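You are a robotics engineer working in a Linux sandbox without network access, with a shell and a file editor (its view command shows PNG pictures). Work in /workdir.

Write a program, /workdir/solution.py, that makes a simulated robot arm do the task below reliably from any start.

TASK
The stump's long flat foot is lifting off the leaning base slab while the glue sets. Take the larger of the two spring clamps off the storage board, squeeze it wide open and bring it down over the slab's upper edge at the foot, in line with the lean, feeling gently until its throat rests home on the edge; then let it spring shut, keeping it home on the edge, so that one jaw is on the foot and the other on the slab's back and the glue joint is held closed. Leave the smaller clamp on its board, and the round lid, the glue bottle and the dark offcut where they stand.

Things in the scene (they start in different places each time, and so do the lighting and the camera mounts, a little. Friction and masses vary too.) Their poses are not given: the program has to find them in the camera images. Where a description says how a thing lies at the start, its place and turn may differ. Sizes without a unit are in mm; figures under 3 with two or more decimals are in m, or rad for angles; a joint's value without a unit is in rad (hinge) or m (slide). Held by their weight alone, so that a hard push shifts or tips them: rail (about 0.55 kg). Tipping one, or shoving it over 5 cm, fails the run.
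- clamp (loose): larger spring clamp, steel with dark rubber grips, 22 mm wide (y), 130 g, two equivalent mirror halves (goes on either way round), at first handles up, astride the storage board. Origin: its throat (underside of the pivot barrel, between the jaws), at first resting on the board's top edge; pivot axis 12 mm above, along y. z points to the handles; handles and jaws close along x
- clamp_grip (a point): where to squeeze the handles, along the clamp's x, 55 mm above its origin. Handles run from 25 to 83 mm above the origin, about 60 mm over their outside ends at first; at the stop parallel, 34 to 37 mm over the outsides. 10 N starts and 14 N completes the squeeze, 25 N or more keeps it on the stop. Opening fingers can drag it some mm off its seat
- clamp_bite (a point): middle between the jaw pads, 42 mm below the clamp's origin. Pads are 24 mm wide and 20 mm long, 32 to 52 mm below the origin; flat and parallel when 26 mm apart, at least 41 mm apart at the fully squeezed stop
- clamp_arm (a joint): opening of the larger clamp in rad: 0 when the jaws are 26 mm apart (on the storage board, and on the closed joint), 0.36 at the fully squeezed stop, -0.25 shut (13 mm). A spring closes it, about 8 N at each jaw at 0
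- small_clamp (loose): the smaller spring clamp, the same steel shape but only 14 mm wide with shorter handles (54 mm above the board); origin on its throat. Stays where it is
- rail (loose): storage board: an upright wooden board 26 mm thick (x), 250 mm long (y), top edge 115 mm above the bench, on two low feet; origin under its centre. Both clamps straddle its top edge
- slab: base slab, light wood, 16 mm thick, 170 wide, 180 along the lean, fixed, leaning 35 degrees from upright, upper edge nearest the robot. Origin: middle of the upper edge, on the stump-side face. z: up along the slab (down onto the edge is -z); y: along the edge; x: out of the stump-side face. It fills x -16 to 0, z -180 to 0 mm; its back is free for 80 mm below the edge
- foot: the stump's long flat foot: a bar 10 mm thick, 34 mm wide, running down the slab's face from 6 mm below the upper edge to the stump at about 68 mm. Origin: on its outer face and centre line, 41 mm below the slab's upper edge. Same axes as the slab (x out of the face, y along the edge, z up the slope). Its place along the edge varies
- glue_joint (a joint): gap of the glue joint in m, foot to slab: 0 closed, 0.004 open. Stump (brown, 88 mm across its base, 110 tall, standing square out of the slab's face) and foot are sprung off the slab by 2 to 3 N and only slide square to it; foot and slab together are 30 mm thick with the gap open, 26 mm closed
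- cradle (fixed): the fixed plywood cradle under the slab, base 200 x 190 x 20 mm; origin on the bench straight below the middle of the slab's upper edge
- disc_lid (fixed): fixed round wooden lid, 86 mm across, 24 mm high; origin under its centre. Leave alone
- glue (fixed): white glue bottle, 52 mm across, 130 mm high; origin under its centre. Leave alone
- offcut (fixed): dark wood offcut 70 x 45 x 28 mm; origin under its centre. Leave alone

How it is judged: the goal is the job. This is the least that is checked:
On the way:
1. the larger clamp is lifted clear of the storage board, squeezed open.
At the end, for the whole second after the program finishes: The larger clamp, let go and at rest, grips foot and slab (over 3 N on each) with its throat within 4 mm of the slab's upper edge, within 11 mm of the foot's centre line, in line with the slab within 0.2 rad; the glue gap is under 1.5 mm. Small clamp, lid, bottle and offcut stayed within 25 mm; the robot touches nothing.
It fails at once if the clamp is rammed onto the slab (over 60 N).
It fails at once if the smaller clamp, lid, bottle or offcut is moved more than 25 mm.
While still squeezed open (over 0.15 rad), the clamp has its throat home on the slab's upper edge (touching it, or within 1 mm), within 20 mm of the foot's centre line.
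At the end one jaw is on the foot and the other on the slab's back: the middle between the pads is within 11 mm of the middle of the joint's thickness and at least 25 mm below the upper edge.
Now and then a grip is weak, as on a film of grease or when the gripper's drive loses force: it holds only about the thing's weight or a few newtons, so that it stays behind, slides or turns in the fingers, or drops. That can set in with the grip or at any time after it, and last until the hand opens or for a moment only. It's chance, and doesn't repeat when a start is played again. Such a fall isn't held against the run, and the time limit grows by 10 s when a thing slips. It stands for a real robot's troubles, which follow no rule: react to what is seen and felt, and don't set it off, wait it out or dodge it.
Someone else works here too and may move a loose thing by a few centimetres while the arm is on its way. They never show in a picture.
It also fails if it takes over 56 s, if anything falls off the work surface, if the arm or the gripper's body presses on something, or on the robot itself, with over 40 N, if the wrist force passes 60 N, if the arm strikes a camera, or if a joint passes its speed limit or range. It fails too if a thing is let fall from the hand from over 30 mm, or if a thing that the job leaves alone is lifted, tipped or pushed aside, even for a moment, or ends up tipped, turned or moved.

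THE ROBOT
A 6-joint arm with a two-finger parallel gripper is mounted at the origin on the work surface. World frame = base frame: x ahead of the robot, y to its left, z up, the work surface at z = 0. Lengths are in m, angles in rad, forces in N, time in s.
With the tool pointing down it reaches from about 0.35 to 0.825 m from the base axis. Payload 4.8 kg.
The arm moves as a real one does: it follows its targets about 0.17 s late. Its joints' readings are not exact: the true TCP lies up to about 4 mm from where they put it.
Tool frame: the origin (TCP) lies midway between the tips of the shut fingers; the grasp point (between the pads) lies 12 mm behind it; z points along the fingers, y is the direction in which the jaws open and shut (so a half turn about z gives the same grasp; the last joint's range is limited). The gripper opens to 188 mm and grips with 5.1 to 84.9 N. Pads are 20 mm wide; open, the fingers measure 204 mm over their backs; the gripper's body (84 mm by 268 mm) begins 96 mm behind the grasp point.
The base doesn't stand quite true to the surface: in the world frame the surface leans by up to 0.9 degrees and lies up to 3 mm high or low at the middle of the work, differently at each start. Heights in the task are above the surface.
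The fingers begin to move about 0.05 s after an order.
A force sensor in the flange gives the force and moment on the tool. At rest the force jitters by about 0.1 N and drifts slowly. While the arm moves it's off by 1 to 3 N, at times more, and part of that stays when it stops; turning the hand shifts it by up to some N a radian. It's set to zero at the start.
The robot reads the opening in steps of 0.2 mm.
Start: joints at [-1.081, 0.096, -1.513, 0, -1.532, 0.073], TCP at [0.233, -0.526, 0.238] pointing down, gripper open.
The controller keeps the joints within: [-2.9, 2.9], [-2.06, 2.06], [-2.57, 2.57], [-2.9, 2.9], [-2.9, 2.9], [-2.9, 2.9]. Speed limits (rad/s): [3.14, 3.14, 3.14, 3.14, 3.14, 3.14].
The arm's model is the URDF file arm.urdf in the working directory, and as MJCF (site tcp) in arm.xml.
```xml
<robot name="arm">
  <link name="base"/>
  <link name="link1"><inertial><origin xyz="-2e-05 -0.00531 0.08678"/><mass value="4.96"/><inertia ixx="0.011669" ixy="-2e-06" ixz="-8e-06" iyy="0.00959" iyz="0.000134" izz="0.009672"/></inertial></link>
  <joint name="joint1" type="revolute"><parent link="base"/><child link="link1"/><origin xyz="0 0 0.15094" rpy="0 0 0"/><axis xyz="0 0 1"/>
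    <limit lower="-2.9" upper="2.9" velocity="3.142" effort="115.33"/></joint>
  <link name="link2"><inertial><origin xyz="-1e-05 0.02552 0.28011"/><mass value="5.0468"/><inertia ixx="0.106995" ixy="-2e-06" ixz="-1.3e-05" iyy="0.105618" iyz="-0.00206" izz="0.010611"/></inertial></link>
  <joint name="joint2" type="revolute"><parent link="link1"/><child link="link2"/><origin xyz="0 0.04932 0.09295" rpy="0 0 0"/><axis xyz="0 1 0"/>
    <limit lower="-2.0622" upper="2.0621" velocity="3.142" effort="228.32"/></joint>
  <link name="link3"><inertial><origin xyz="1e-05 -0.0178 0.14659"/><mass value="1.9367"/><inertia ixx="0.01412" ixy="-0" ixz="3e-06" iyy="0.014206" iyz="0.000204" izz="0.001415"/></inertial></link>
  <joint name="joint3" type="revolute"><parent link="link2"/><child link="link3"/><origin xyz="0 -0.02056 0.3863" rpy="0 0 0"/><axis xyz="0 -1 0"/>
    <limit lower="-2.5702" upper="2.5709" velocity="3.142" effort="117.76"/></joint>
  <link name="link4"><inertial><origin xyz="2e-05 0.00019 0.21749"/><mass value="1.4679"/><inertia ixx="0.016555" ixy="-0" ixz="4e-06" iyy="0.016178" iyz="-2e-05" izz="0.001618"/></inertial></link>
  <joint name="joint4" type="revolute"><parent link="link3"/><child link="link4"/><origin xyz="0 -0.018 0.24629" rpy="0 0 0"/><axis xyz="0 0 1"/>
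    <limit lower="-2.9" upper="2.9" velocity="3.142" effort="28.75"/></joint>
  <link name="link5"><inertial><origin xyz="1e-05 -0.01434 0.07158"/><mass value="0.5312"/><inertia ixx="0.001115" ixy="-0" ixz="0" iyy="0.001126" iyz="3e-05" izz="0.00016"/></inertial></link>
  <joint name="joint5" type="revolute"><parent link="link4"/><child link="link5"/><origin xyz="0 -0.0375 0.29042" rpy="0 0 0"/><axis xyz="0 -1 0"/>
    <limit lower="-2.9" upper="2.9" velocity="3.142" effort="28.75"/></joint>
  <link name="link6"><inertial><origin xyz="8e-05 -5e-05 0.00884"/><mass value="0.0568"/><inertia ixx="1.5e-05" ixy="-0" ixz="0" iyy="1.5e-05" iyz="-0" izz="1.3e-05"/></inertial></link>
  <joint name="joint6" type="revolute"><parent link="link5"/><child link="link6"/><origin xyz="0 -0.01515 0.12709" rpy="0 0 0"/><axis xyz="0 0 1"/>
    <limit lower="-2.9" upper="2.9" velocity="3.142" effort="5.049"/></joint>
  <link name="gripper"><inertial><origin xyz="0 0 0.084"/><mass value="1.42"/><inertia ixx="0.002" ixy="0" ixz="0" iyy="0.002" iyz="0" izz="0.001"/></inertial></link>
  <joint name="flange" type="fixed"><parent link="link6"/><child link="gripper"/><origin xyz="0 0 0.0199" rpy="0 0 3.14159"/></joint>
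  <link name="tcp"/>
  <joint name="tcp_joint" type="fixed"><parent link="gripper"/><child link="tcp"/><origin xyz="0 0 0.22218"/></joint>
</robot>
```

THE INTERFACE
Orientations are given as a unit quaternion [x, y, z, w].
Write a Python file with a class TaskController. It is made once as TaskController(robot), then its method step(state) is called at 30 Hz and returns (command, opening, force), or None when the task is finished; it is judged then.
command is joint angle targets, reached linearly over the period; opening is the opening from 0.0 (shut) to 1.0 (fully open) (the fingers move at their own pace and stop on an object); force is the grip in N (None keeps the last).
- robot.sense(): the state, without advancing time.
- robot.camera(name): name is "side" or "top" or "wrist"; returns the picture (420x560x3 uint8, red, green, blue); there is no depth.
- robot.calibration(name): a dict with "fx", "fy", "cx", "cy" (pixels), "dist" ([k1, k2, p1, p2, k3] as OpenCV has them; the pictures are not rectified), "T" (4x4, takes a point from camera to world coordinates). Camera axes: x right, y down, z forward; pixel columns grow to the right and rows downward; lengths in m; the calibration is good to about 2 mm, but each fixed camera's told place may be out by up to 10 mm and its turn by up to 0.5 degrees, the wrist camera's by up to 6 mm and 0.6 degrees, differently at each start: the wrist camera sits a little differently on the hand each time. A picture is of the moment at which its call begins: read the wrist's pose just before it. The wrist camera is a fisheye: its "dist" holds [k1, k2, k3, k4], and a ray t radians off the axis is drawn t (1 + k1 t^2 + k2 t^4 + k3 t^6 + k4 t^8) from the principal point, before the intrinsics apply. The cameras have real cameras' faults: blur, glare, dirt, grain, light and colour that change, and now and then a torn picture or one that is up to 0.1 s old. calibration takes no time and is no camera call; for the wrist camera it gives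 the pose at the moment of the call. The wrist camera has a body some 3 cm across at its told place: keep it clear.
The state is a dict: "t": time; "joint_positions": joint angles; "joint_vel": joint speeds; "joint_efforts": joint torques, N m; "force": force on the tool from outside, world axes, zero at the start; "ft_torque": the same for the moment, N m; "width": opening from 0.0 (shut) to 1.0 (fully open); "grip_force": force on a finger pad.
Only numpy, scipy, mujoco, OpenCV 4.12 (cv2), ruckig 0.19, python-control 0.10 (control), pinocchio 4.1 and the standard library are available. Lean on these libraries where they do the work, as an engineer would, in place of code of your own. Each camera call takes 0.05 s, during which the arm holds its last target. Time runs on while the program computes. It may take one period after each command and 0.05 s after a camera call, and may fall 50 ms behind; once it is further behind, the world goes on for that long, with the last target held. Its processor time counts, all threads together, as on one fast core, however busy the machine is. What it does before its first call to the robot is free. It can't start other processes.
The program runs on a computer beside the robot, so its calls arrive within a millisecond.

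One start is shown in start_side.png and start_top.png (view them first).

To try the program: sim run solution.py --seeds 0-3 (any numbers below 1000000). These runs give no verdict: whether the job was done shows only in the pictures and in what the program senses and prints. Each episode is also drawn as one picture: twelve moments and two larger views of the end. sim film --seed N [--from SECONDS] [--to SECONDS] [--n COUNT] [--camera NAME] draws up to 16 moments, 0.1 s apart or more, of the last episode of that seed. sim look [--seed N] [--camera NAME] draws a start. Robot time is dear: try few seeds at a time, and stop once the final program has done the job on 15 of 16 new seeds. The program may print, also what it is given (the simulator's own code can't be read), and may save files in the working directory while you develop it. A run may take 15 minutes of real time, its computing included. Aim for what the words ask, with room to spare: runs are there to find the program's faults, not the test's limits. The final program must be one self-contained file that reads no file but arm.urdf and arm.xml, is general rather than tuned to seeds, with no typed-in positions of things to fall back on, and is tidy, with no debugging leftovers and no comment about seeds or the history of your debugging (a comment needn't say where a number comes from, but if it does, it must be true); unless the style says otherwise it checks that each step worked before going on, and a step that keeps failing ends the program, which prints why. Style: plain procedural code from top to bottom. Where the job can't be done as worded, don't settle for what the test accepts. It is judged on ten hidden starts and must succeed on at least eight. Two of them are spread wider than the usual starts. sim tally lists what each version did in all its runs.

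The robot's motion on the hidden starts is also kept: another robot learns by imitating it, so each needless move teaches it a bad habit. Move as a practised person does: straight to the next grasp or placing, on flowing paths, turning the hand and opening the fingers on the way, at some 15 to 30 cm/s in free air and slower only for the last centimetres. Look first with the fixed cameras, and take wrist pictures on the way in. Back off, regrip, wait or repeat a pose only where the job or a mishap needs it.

```bash
cd /workdir; ls -la; cat arm.xml; sim --help; nproc
```

View /workdir/start_side.png

View /workdir/start_top.png

```text
total 616
drwxr-xr-x  3 agent agent   4096 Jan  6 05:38 .
drwxr-xr-x 23 root  root    4096 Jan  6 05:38 ..
-rw-r--r--  1 agent agent   3037 Jan  1  1970 arm.urdf
-rw-r--r--  1 agent agent   2080 Jan  1  1970 arm.xml
drwxr-xr-x  2 agent agent   4096 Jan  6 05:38 pics
-rw-r--r--  1 agent agent 350627 Jan  1  1970 start_side.png
-rw-r--r--  1 agent agent 255707 Jan  1  1970 start_top.png
<mujoco model="arm">
  <compiler angle="radian" eulerseq="XYZ"/>
  <worldbody>
    <body name="link1" pos="0 0 0.15094" euler="0 0 0">
      <joint name="joint1" axis="0 0 1" range="-2.9 2.9" armature="0.594"/>
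      <inertial pos="-2e-05 -0.00531 0.08678" mass="4.96" fullinertia="0.011669 0.00959 0.009672 -2e-06 -8e-06 0.000134"/>
      <body name="link2" pos="0 0.04932 0.09295" euler="0 0 0">
        <joint name="joint2" axis="0 1 0" range="-2.0622 2.0621" armature="1.31"/>
        <inertial pos="-1e-05 0.02552 0.28011" mass="5.0468" fullinertia="0.106995 0.105618 0.010611 -2e-06 -1.3e-05 -0.00206"/>
        <body name="link3" pos="0 -0.02056 0.3863" euler="0 0 0">
          <joint name="joint3" axis="0 -1 0" range="-2.5702 2.5709" armature="0.486"/>
          <inertial pos="1e-05 -0.0178 0.14659" mass="1.9367" fullinertia="0.01412 0.014206 0.001415 -0 3e-06 0.000204"/>
          <body name="link4" pos="0 -0.018 0.24629" euler="0 0 0">
            <joint name="joint4" axis="0 0 1" range="-2.9 2.9" armature="0.0469"/>
            <inertial pos="2e-05 0.00019 0.21749" mass="1.4679" fullinertia="0.016555 0.016178 0.001618 -0 4e-06 -2e-05"/>
            <body name="link5" pos="0 -0.0375 0.29042" euler="0 0 0">
              <joint name="joint5" axis="0 -1 0" range="-2.9 2.9" armature="0.0458"/>
              <inertial pos="1e-05 -0.01434 0.07158" mass="0.5312" fullinertia="0.001115 0.001126 0.00016 -0 0 3e-05"/>
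              <body name="link6" pos="0 -0.01515 0.12709" euler="0 0 0">
                <joint name="joint6" axis="0 0 1" range="-2.9 2.9" armature="0.00761"/>
                <inertial pos="8e-05 -5e-05 0.00884" mass="0.0568" fullinertia="1.5e-05 1.5e-05 1.3e-05 -0 0 -0"/>
                <body name="gripper" pos="0 0 0.0199" euler="0 0 3.14159">
                  <inertial pos="0 0 0.084" mass="1.42" diaginertia="0.002 0.002 0.001"/>
                  <site name="tcp" pos="0 0 0.22218"/>
                </body>
              </body>
            </body>
          </body>
        </body>
      </body>
    </body>
  </worldbody>
</mujoco>usage: sim [-h] {run,look,film,tally} ...

positional arguments:
  {run,look,film,tally}

options:
  -h, --help            show this help message and exit
4
```

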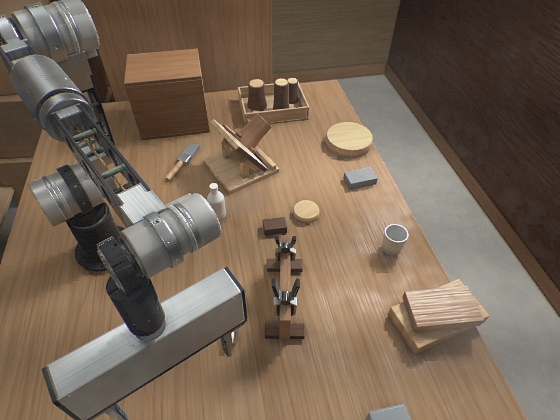

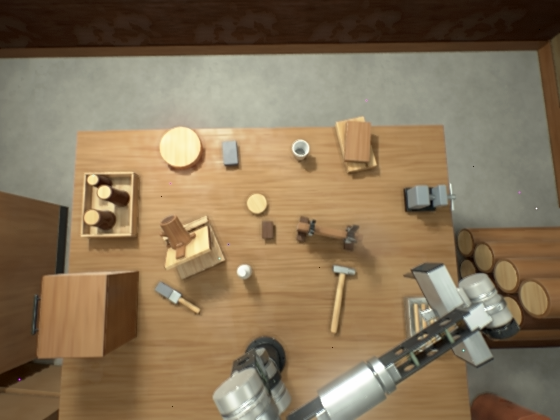

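```bash
cd /workdir; for c in run look film tally; do sim $c --help; done; ls pics; python3 -c "import mujoco,cv2,scipy,sys;print(mujoco.__version__,cv2.__version__,scipy.__version__,sys.version)"; python3 -c "import matplotlib; print(matplotlib.__version__)"; python3 -c "import PIL; print(PIL.__version__)"; sim tally
```

```bash
cd /workdir; mkdir -p dev; python3 -c "
import cv2
a=cv2.imread('start_side.png');b=cv2.imread('start_top.png')
cv2.imwrite('dev/a.png',cv2.resize(a[100:360,170:370],None,fx=4,fy=4,interpolation=cv2.INTER_CUBIC))
cv2.imwrite('dev/b.png',cv2.resize(b[180:320,140:380],None,fx=5,fy=5,interpolation=cv2.INTER_CUBIC))"
```

View /workdir/dev/a.png

View /workdir/dev/b.png

```text
usage: sim run [-h] [--seeds SEEDS] [--film] program

positional arguments:
  program

options:
  -h, --help     show this help message and exit
  --seeds SEEDS
  --film
usage: sim look [-h] [--seed SEED] [--camera CAMERA]

options:
  -h, --help       show this help message and exit
  --seed SEED
  --camera CAMERA
usage: sim film [-h] [--seed SEED] [--from START] [--to STOP] [--n N]
                [--camera CAMERA]

options:
  -h, --help       show this help message and exit
  --seed SEED
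  --from START
  --to STOP
  --n N
  --camera CAMERA
usage: sim tally [-h] [program]

positional arguments:
  program

options:
  -h, --help  show this help message and exit
3.10.0 4.12.0 1.16.1 3.13.15 (main, Aug  5 2026, 12:25:43) [GCC 15.3.0]
3.11.2
12.3.0
no runs yet
```

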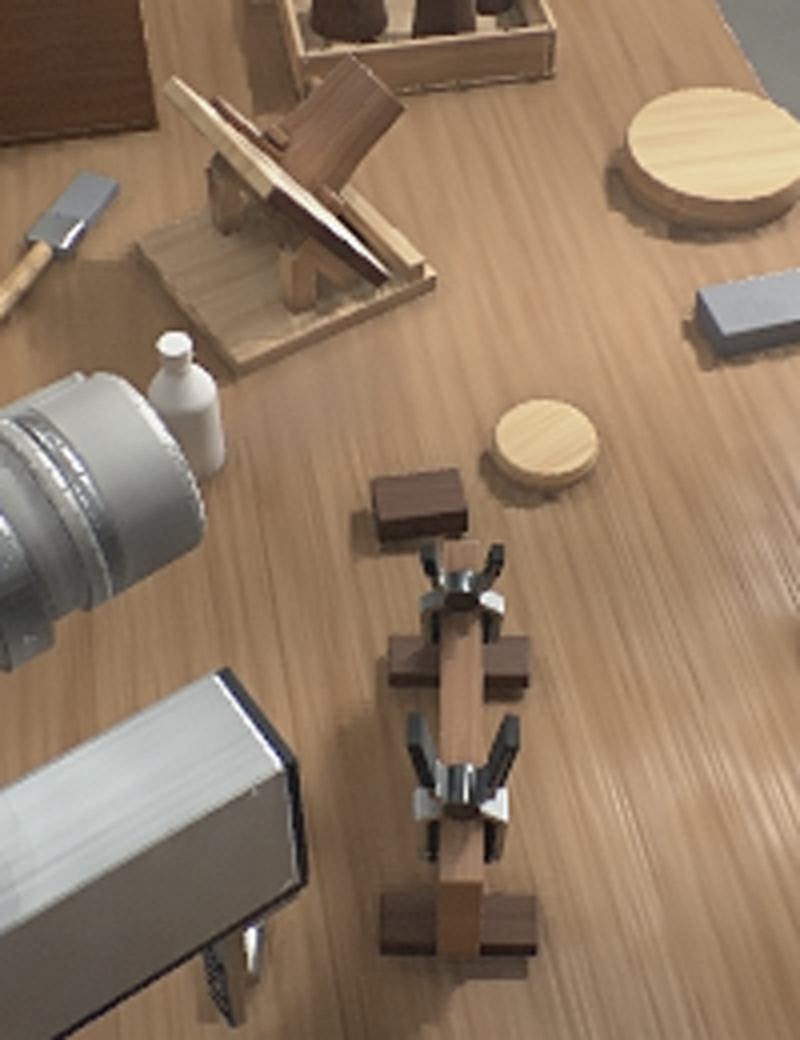

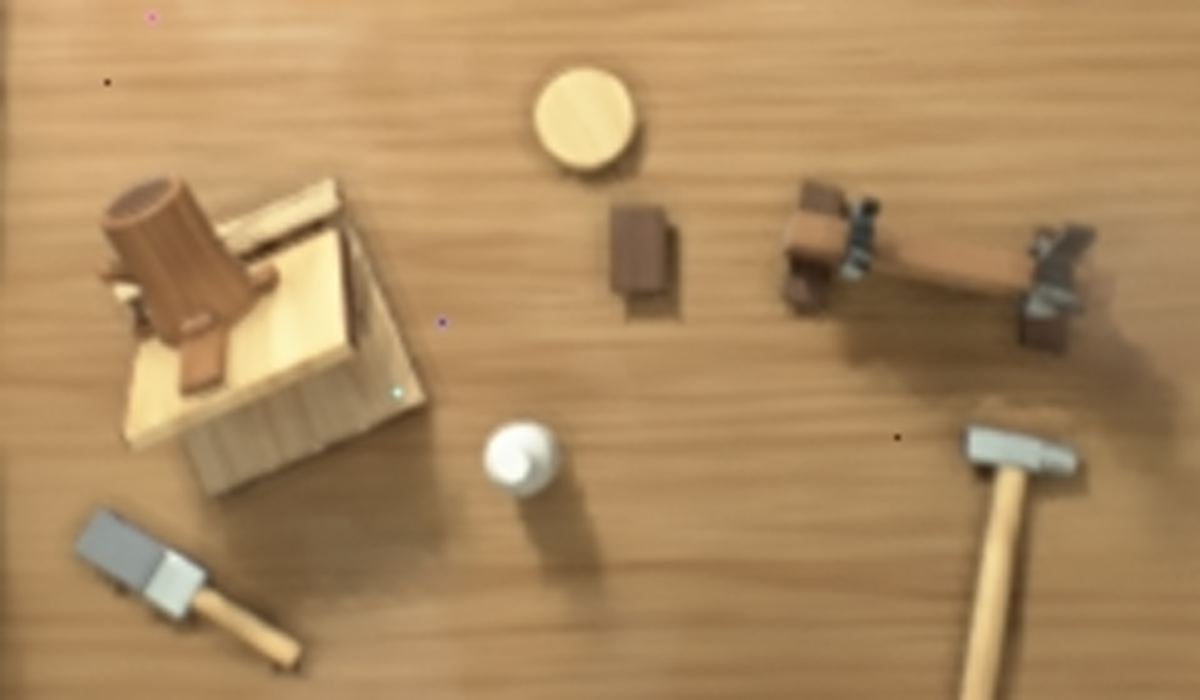

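```bash
cd /workdir; mkdir -p dev/data; cat > dev/cap.py <<'E'
import numpy as np, pickle, os, time
class TaskController:
    def __init__(s, robot):
        s.r=robot
    def step(s, st):
        d={'state':st}
        for n in ('side','top','wrist'):
            d[n]=[(s.r.calibration(n), s.r.camera(n)) for _ in range(2)]
        k=len([f for f in os.listdir('/workdir/dev/data') if f.startswith('s_')])
        pickle.dump(d,open('/workdir/dev/data/s_%d_%d.pkl'%(k,os.getpid()),'wb'))
        np.set_printoptions(precision=4,suppress=True)
        print(st)
        for n in ('side','top','wrist'): print(n,d[n][0][0])
        return None
E
time sim run dev/cap.py --seeds 0-1; ls dev/data pics; time sim look --seed 2; sim look --seed 2 --camera wrist
```

```text
seed 0: ran (1.6 s)
  peaks (forces smoothed over 0.04 s; joint_speed as a share of its limit): {'wrist_N': 0.08, 'joint_speed': 0.0}
  printed:
    {'t': 0.0, 'joint_positions': array([-1.0807,  0.0965, -1.5198,  0.0046, -1.5314,  0.0733]), 'joint_vel': array([ 0.0009, -0.0013, -0.0022, -0.0008, -0.0011,  0.0002]), 'joint_efforts': array([ -0.088 , -34.2987,  19.4737,  -1.223 ,  -0.3171,   0.0071]), 'force': array([0., 0., 0.]), 'ft_torque': array([-0.    , -0.0006,  0.0004]), 'grip_force': 0.0, 'width': 0.9996386054421768}
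    side {'fx': 404.2675, 'fy': 404.39000000000004, 'cx': 282.69666666666666, 'cy': 211.36083333333335, 'dist': array([ 0.0059, -0.0444, -0.0001, -0.0001,  0.03  ]), 'T': array([[ 0.9719, -0.1842,  0.1466,  0.368 ],
           [-0.2349, -0.7155,  0.6579, -0.8225],
           [-0.0164, -0.6738, -0.7387,  0.9793],
           [ 0.    ,  0.    ,  0.    ,  1.    ]])}
    top {'fx': 305.86500000000007, 'fy': 305.86500000000007, 'cx': 279.6633333333333, 'cy': 215.78833333333333, 'dist': array([0., 0., 0., 0., 0.]), 'T': array([[ 0.0082, -0.9924,  0.1225,  0.3994],
           [-0.9999, -0.007 ,  0.0097, -0.0703],
           [-0.0088, -0.1226, -0.9924,  1.2749],
           [ 0.    ,  0.    ,  0.    ,  1.    ]])}
    wrist {'fx': 262.16749999999996, 'fy': 262.2725, 'cx': 288.96049999999997, 'cy': 208.8175, 'dist': array([-0.0232, -0.0004, -0.0001, -0.0005]), 'T': array([[-0.9142, -0.3928, -0.0997,  0.2853],
           [-0.4052,  0.8831,  0.2366, -0.5886],
           [-0.0049,  0.2567, -0.9665,  0.4355],
           [ 0.    ,  0.    ,  0.    ,  1.    ]])}
seed 1: ran (1.6 s)
  peaks (forces smoothed over 0.04 s; joint_speed as a share of its limit): {'wrist_N': 0.11, 'joint_speed': 0.0}
  printed:
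    {'t': 0.0, 'joint_positions': array([-1.0847,  0.0965, -1.5132,  0.0046, -1.5288,  0.0729]), 'joint_vel': array([-0.0017, -0.0002, -0.0012, -0.0015,  0.0026,  0.0016]), 'joint_efforts': array([  0.2745, -34.4323,  25.8597,  -1.1876,   0.09  ,   0.0166]), 'force': array([0., 0., 0.]), 'ft_torque': array([0.0069, 0.0046, 0.0026]), 'grip_force': 0.0, 'width': 0.9996386054421768}
    side {'fx': 404.2675, 'fy': 404.39000000000004, 'cx': 282.69666666666666, 'cy': 211.36083333333335, 'dist': array([ 0.0059, -0.0444, -0.0001, -0.0001,  0.03  ]), 'T': array([[ 0.9815, -0.1537,  0.1139,  0.3965],
           [-0.1903, -0.7249,  0.662 , -0.8165],
           [-0.0192, -0.6715, -0.7408,  0.9816],
           [ 0.    ,  0.    ,  0.    ,  1.    ]])}
    top {'fx': 305.86500000000007, 'fy': 305.86500000000007, 'cx': 279.6633333333333, 'cy': 215.78833333333333, 'dist': array([0., 0., 0., 0., 0.]), 'T': array([[ 0.0147, -0.9933,  0.1149,  0.409 ],
           [-0.9996, -0.0174, -0.0221, -0.0364],
           [ 0.024 , -0.1145, -0.9931,  1.2526],
           [ 0.    ,  0.    ,  0.    ,  1.    ]])}
    wrist {'fx': 262.16749999999996, 'fy': 262.2725, 'cx': 288.96049999999997, 'cy': 208.8175, 'dist': array([-0.0232, -0.0004, -0.0001, -0.0005]), 'T': array([[-0.9157, -0.3906, -0.0946,  0.2838],
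           [-0.4019,  0.8866,  0.229 , -0.5912],
           [-0.0056,  0.2477, -0.9688,  0.4398],
           [ 0.    ,  0.    ,  0.    ,  1.    ]])}
2 run
dev/data:
s_0_972.pkl
s_1_973.pkl

pics:
picture: /workdir/pics/look_1.png
picture: /workdir/pics/look_2.png

real	0m3.707s
user	0m0.026s
sys	0m0.000s

real	0m1.493s
user	0m0.029s
sys	0m0.003s
```

```bash
cd /workdir; for s in 3 4 5 6 7 8 9 10 11 12 13 14; do sim look --seed $s --camera top; done; python3 -c "
import cv2,numpy as np
print(cv2.imread('pics/look_1.png').shape,cv2.imread('pics/look_3.png').shape)
ims=[cv2.imread('pics/look_%d.png'%i) for i in range(3,15)]
cv2.imwrite('dev/a.png',np.vstack([np.hstack(ims[i*3:i*3+3]) for i in range(4)]))"
```

View /workdir/pics/look_2.png

View /workdir/dev/a.png

```text
picture: /workdir/pics/look_3.png
picture: /workdir/pics/look_4.png
picture: /workdir/pics/look_5.png
picture: /workdir/pics/look_6.png
picture: /workdir/pics/look_7.png
picture: /workdir/pics/look_8.png
picture: /workdir/pics/look_9.png
picture: /workdir/pics/look_10.png
picture: /workdir/pics/look_11.png
picture: /workdir/pics/look_12.png
picture: /workdir/pics/look_13.png
picture: /workdir/pics/look_14.png
(420, 560, 3) (420, 560, 3)
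```

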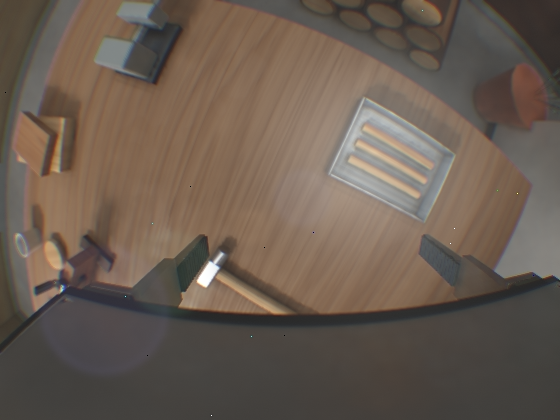

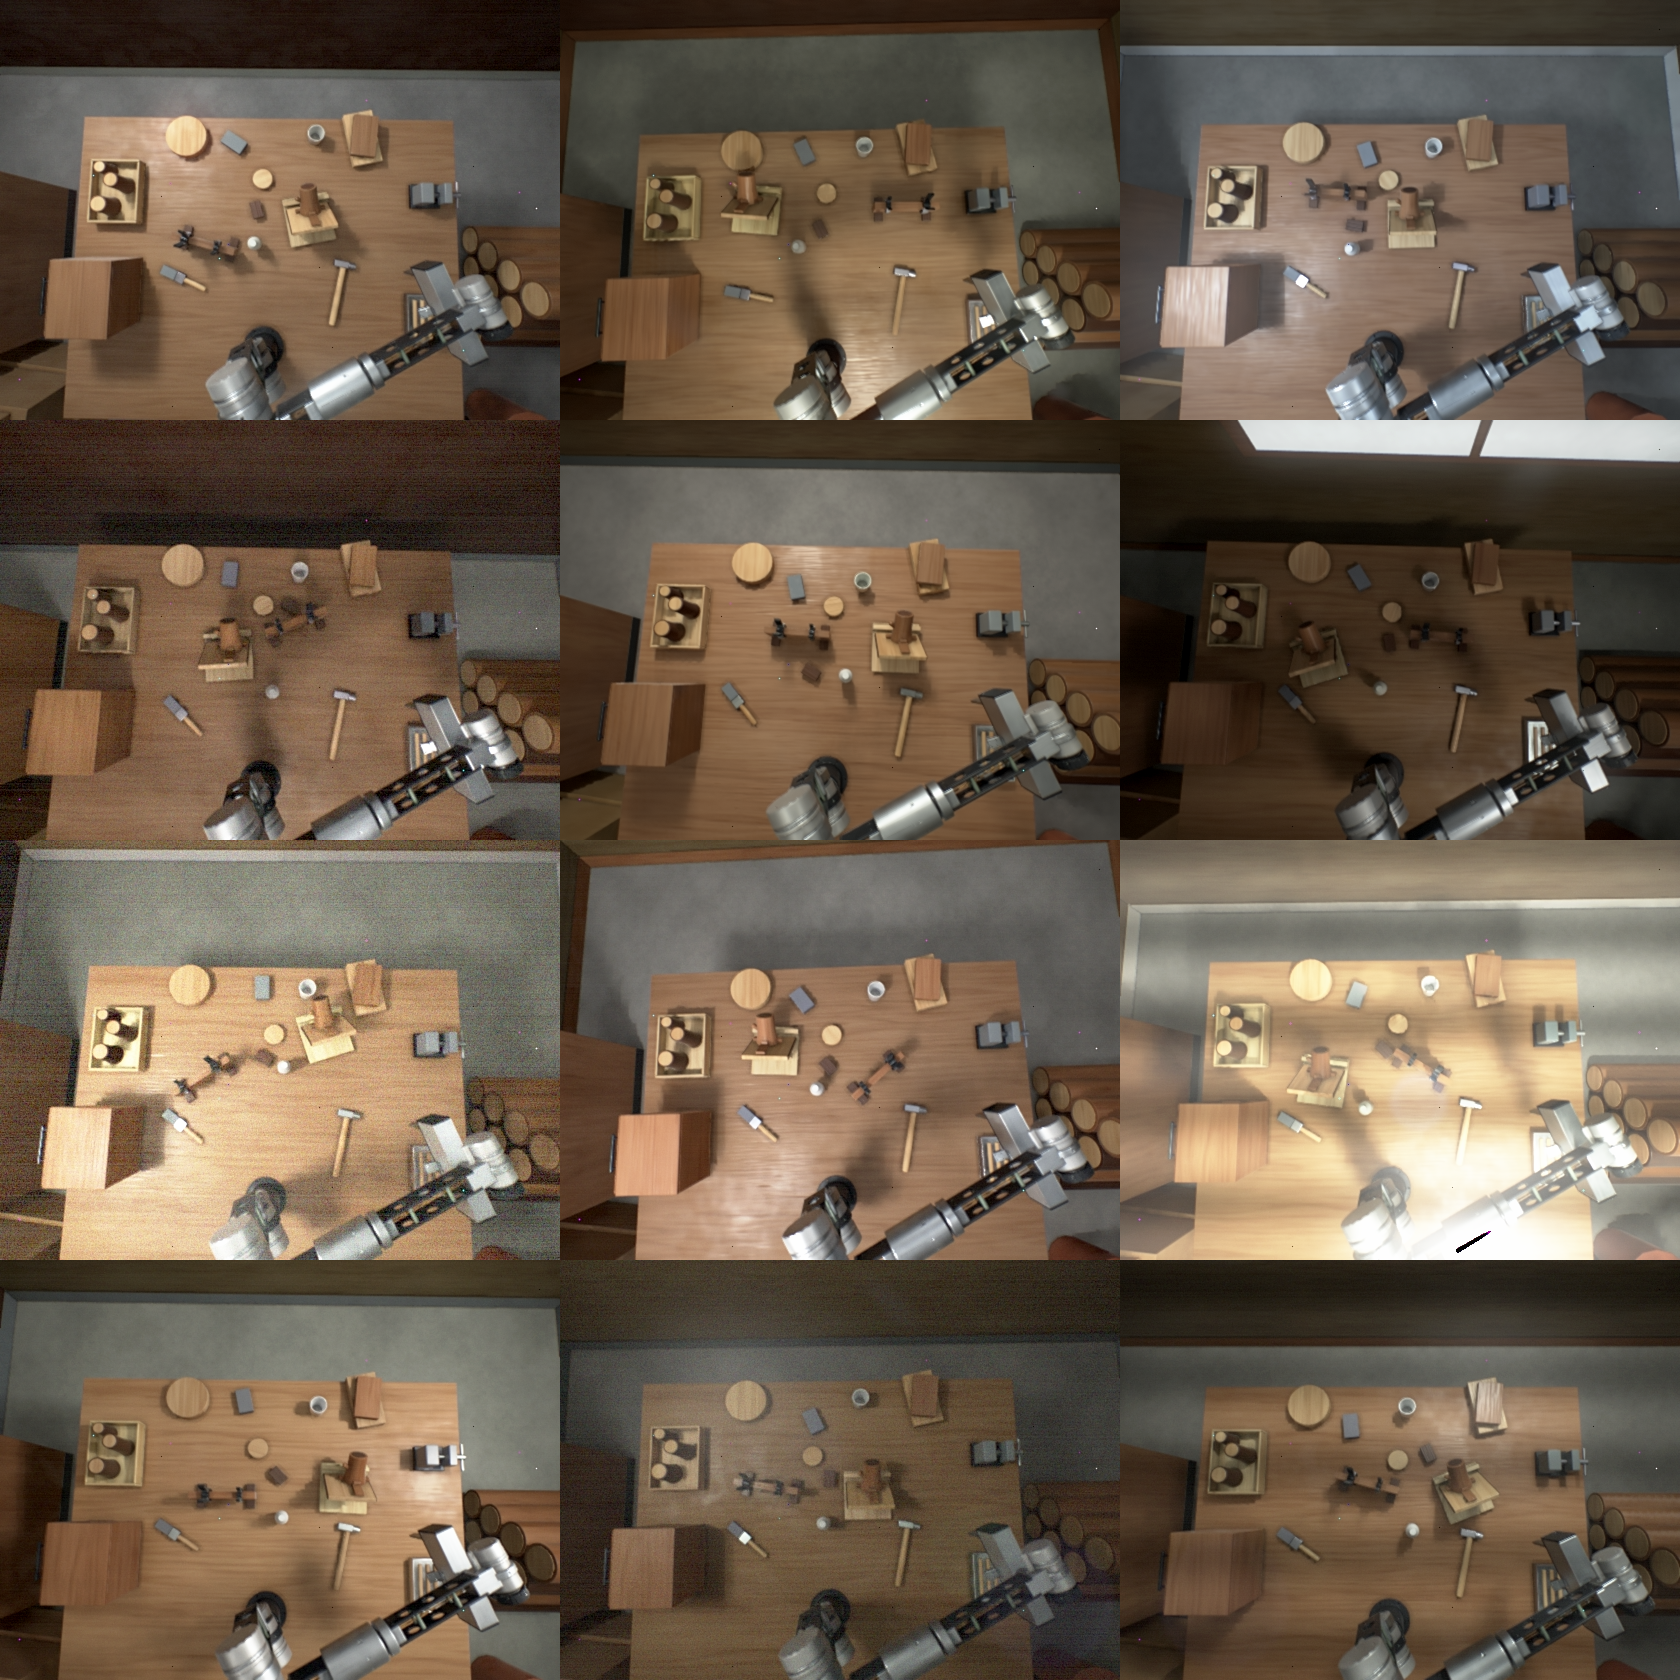

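```bash
cd /workdir; mv dev/data/s_0_*.pkl dev/data/start0.pkl; mv dev/data/s_1_*.pkl dev/data/start1.pkl; cat > dev/v.py <<'E'
import pickle,cv2,numpy as np
def grid(im,x0,y0,x1,y1,k,step=10,gain=1):
    c=cv2.resize(im[y0:y1,x0:x1,::-1],None,fx=k,fy=k,interpolation=cv2.INTER_CUBIC)
    c=np.clip(c*float(gain),0,255).astype(np.uint8)
    for x in range(-(-x0//step)*step,x1,step):
        u=int((x-x0+.5)*k); cv2.line(c,(u,0),(u,6),(0,255,255)); cv2.putText(c,str(x),(u-10,18),0,.35,(0,255,255))
    for y in range(-(-y0//step)*step,y1,step):
        u=int((y-y0+.5)*k); cv2.line(c,(0,u),(6,u),(0,255,255)); cv2.putText(c,str(y),(8,u+4),0,.35,(0,255,255))
    return c
E
cd dev; python3 -c "
from v import *
d=[pickle.load(open('data/start%d.pkl'%i,'rb')) for i in (0,1)]
cv2.imwrite('a.png',np.vstack([np.hstack([x[n][0][1][:,:,::-1] for n in ('side','top','wrist')]) for x in d]))
import mujoco
m=mujoco.MjModel.from_xml_path('../arm.xml');D=mujoco.MjData(m)
np.set_printoptions(precision=4,suppress=True)
for x in d:
    D.qpos[:]=x['state']['joint_positions'];mujoco.mj_kinematics(m,D)
    T=np.eye(4);T[:3,:3]=D.site_xmat[0].reshape(3,3);T[:3,3]=D.site_xpos[0]
    print(T);print(np.linalg.inv(T)@x['wrist'][0][0]['T']);print(np.linalg.inv(T)@x['wrist'][1][0]['T'])
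"
```

View /workdir/dev/a.png

```text
[[ 0.4047 -0.9145  0.0011  0.2334]
 [-0.9144 -0.4047  0.0075 -0.5228]
 [-0.0064 -0.0041 -1.      0.2346]
 [ 0.      0.      0.      1.    ]]
[[ 0.0006 -0.9681 -0.2504  0.0799]
 [ 1.      0.0008 -0.0006 -0.0217]
 [ 0.0008 -0.2504  0.9681 -0.2013]
 [ 0.      0.      0.      1.    ]]
[[ 0.0006 -0.9681 -0.2504  0.0799]
 [ 1.      0.0008 -0.0006 -0.0217]
 [ 0.0008 -0.2504  0.9681 -0.2013]
 [ 0.      0.      0.      1.    ]]
[[ 0.4013 -0.9159  0.0055  0.2329]
 [-0.9159 -0.4013 -0.0006 -0.5269]
 [ 0.0028 -0.0048 -1.      0.2381]
 [ 0.      0.      0.      1.    ]]
[[ 0.0006 -0.9682 -0.2504  0.0799]
 [ 1.      0.0008 -0.0006 -0.0217]
 [ 0.0008 -0.2504  0.9682 -0.2013]
 [ 0.      0.      0.      1.    ]]
[[ 0.0006 -0.9682 -0.2504  0.0799]
 [ 1.      0.0008 -0.0006 -0.0217]
 [ 0.0008 -0.2504  0.9682 -0.2013]
 [ 0.      0.      0.      1.    ]]
```

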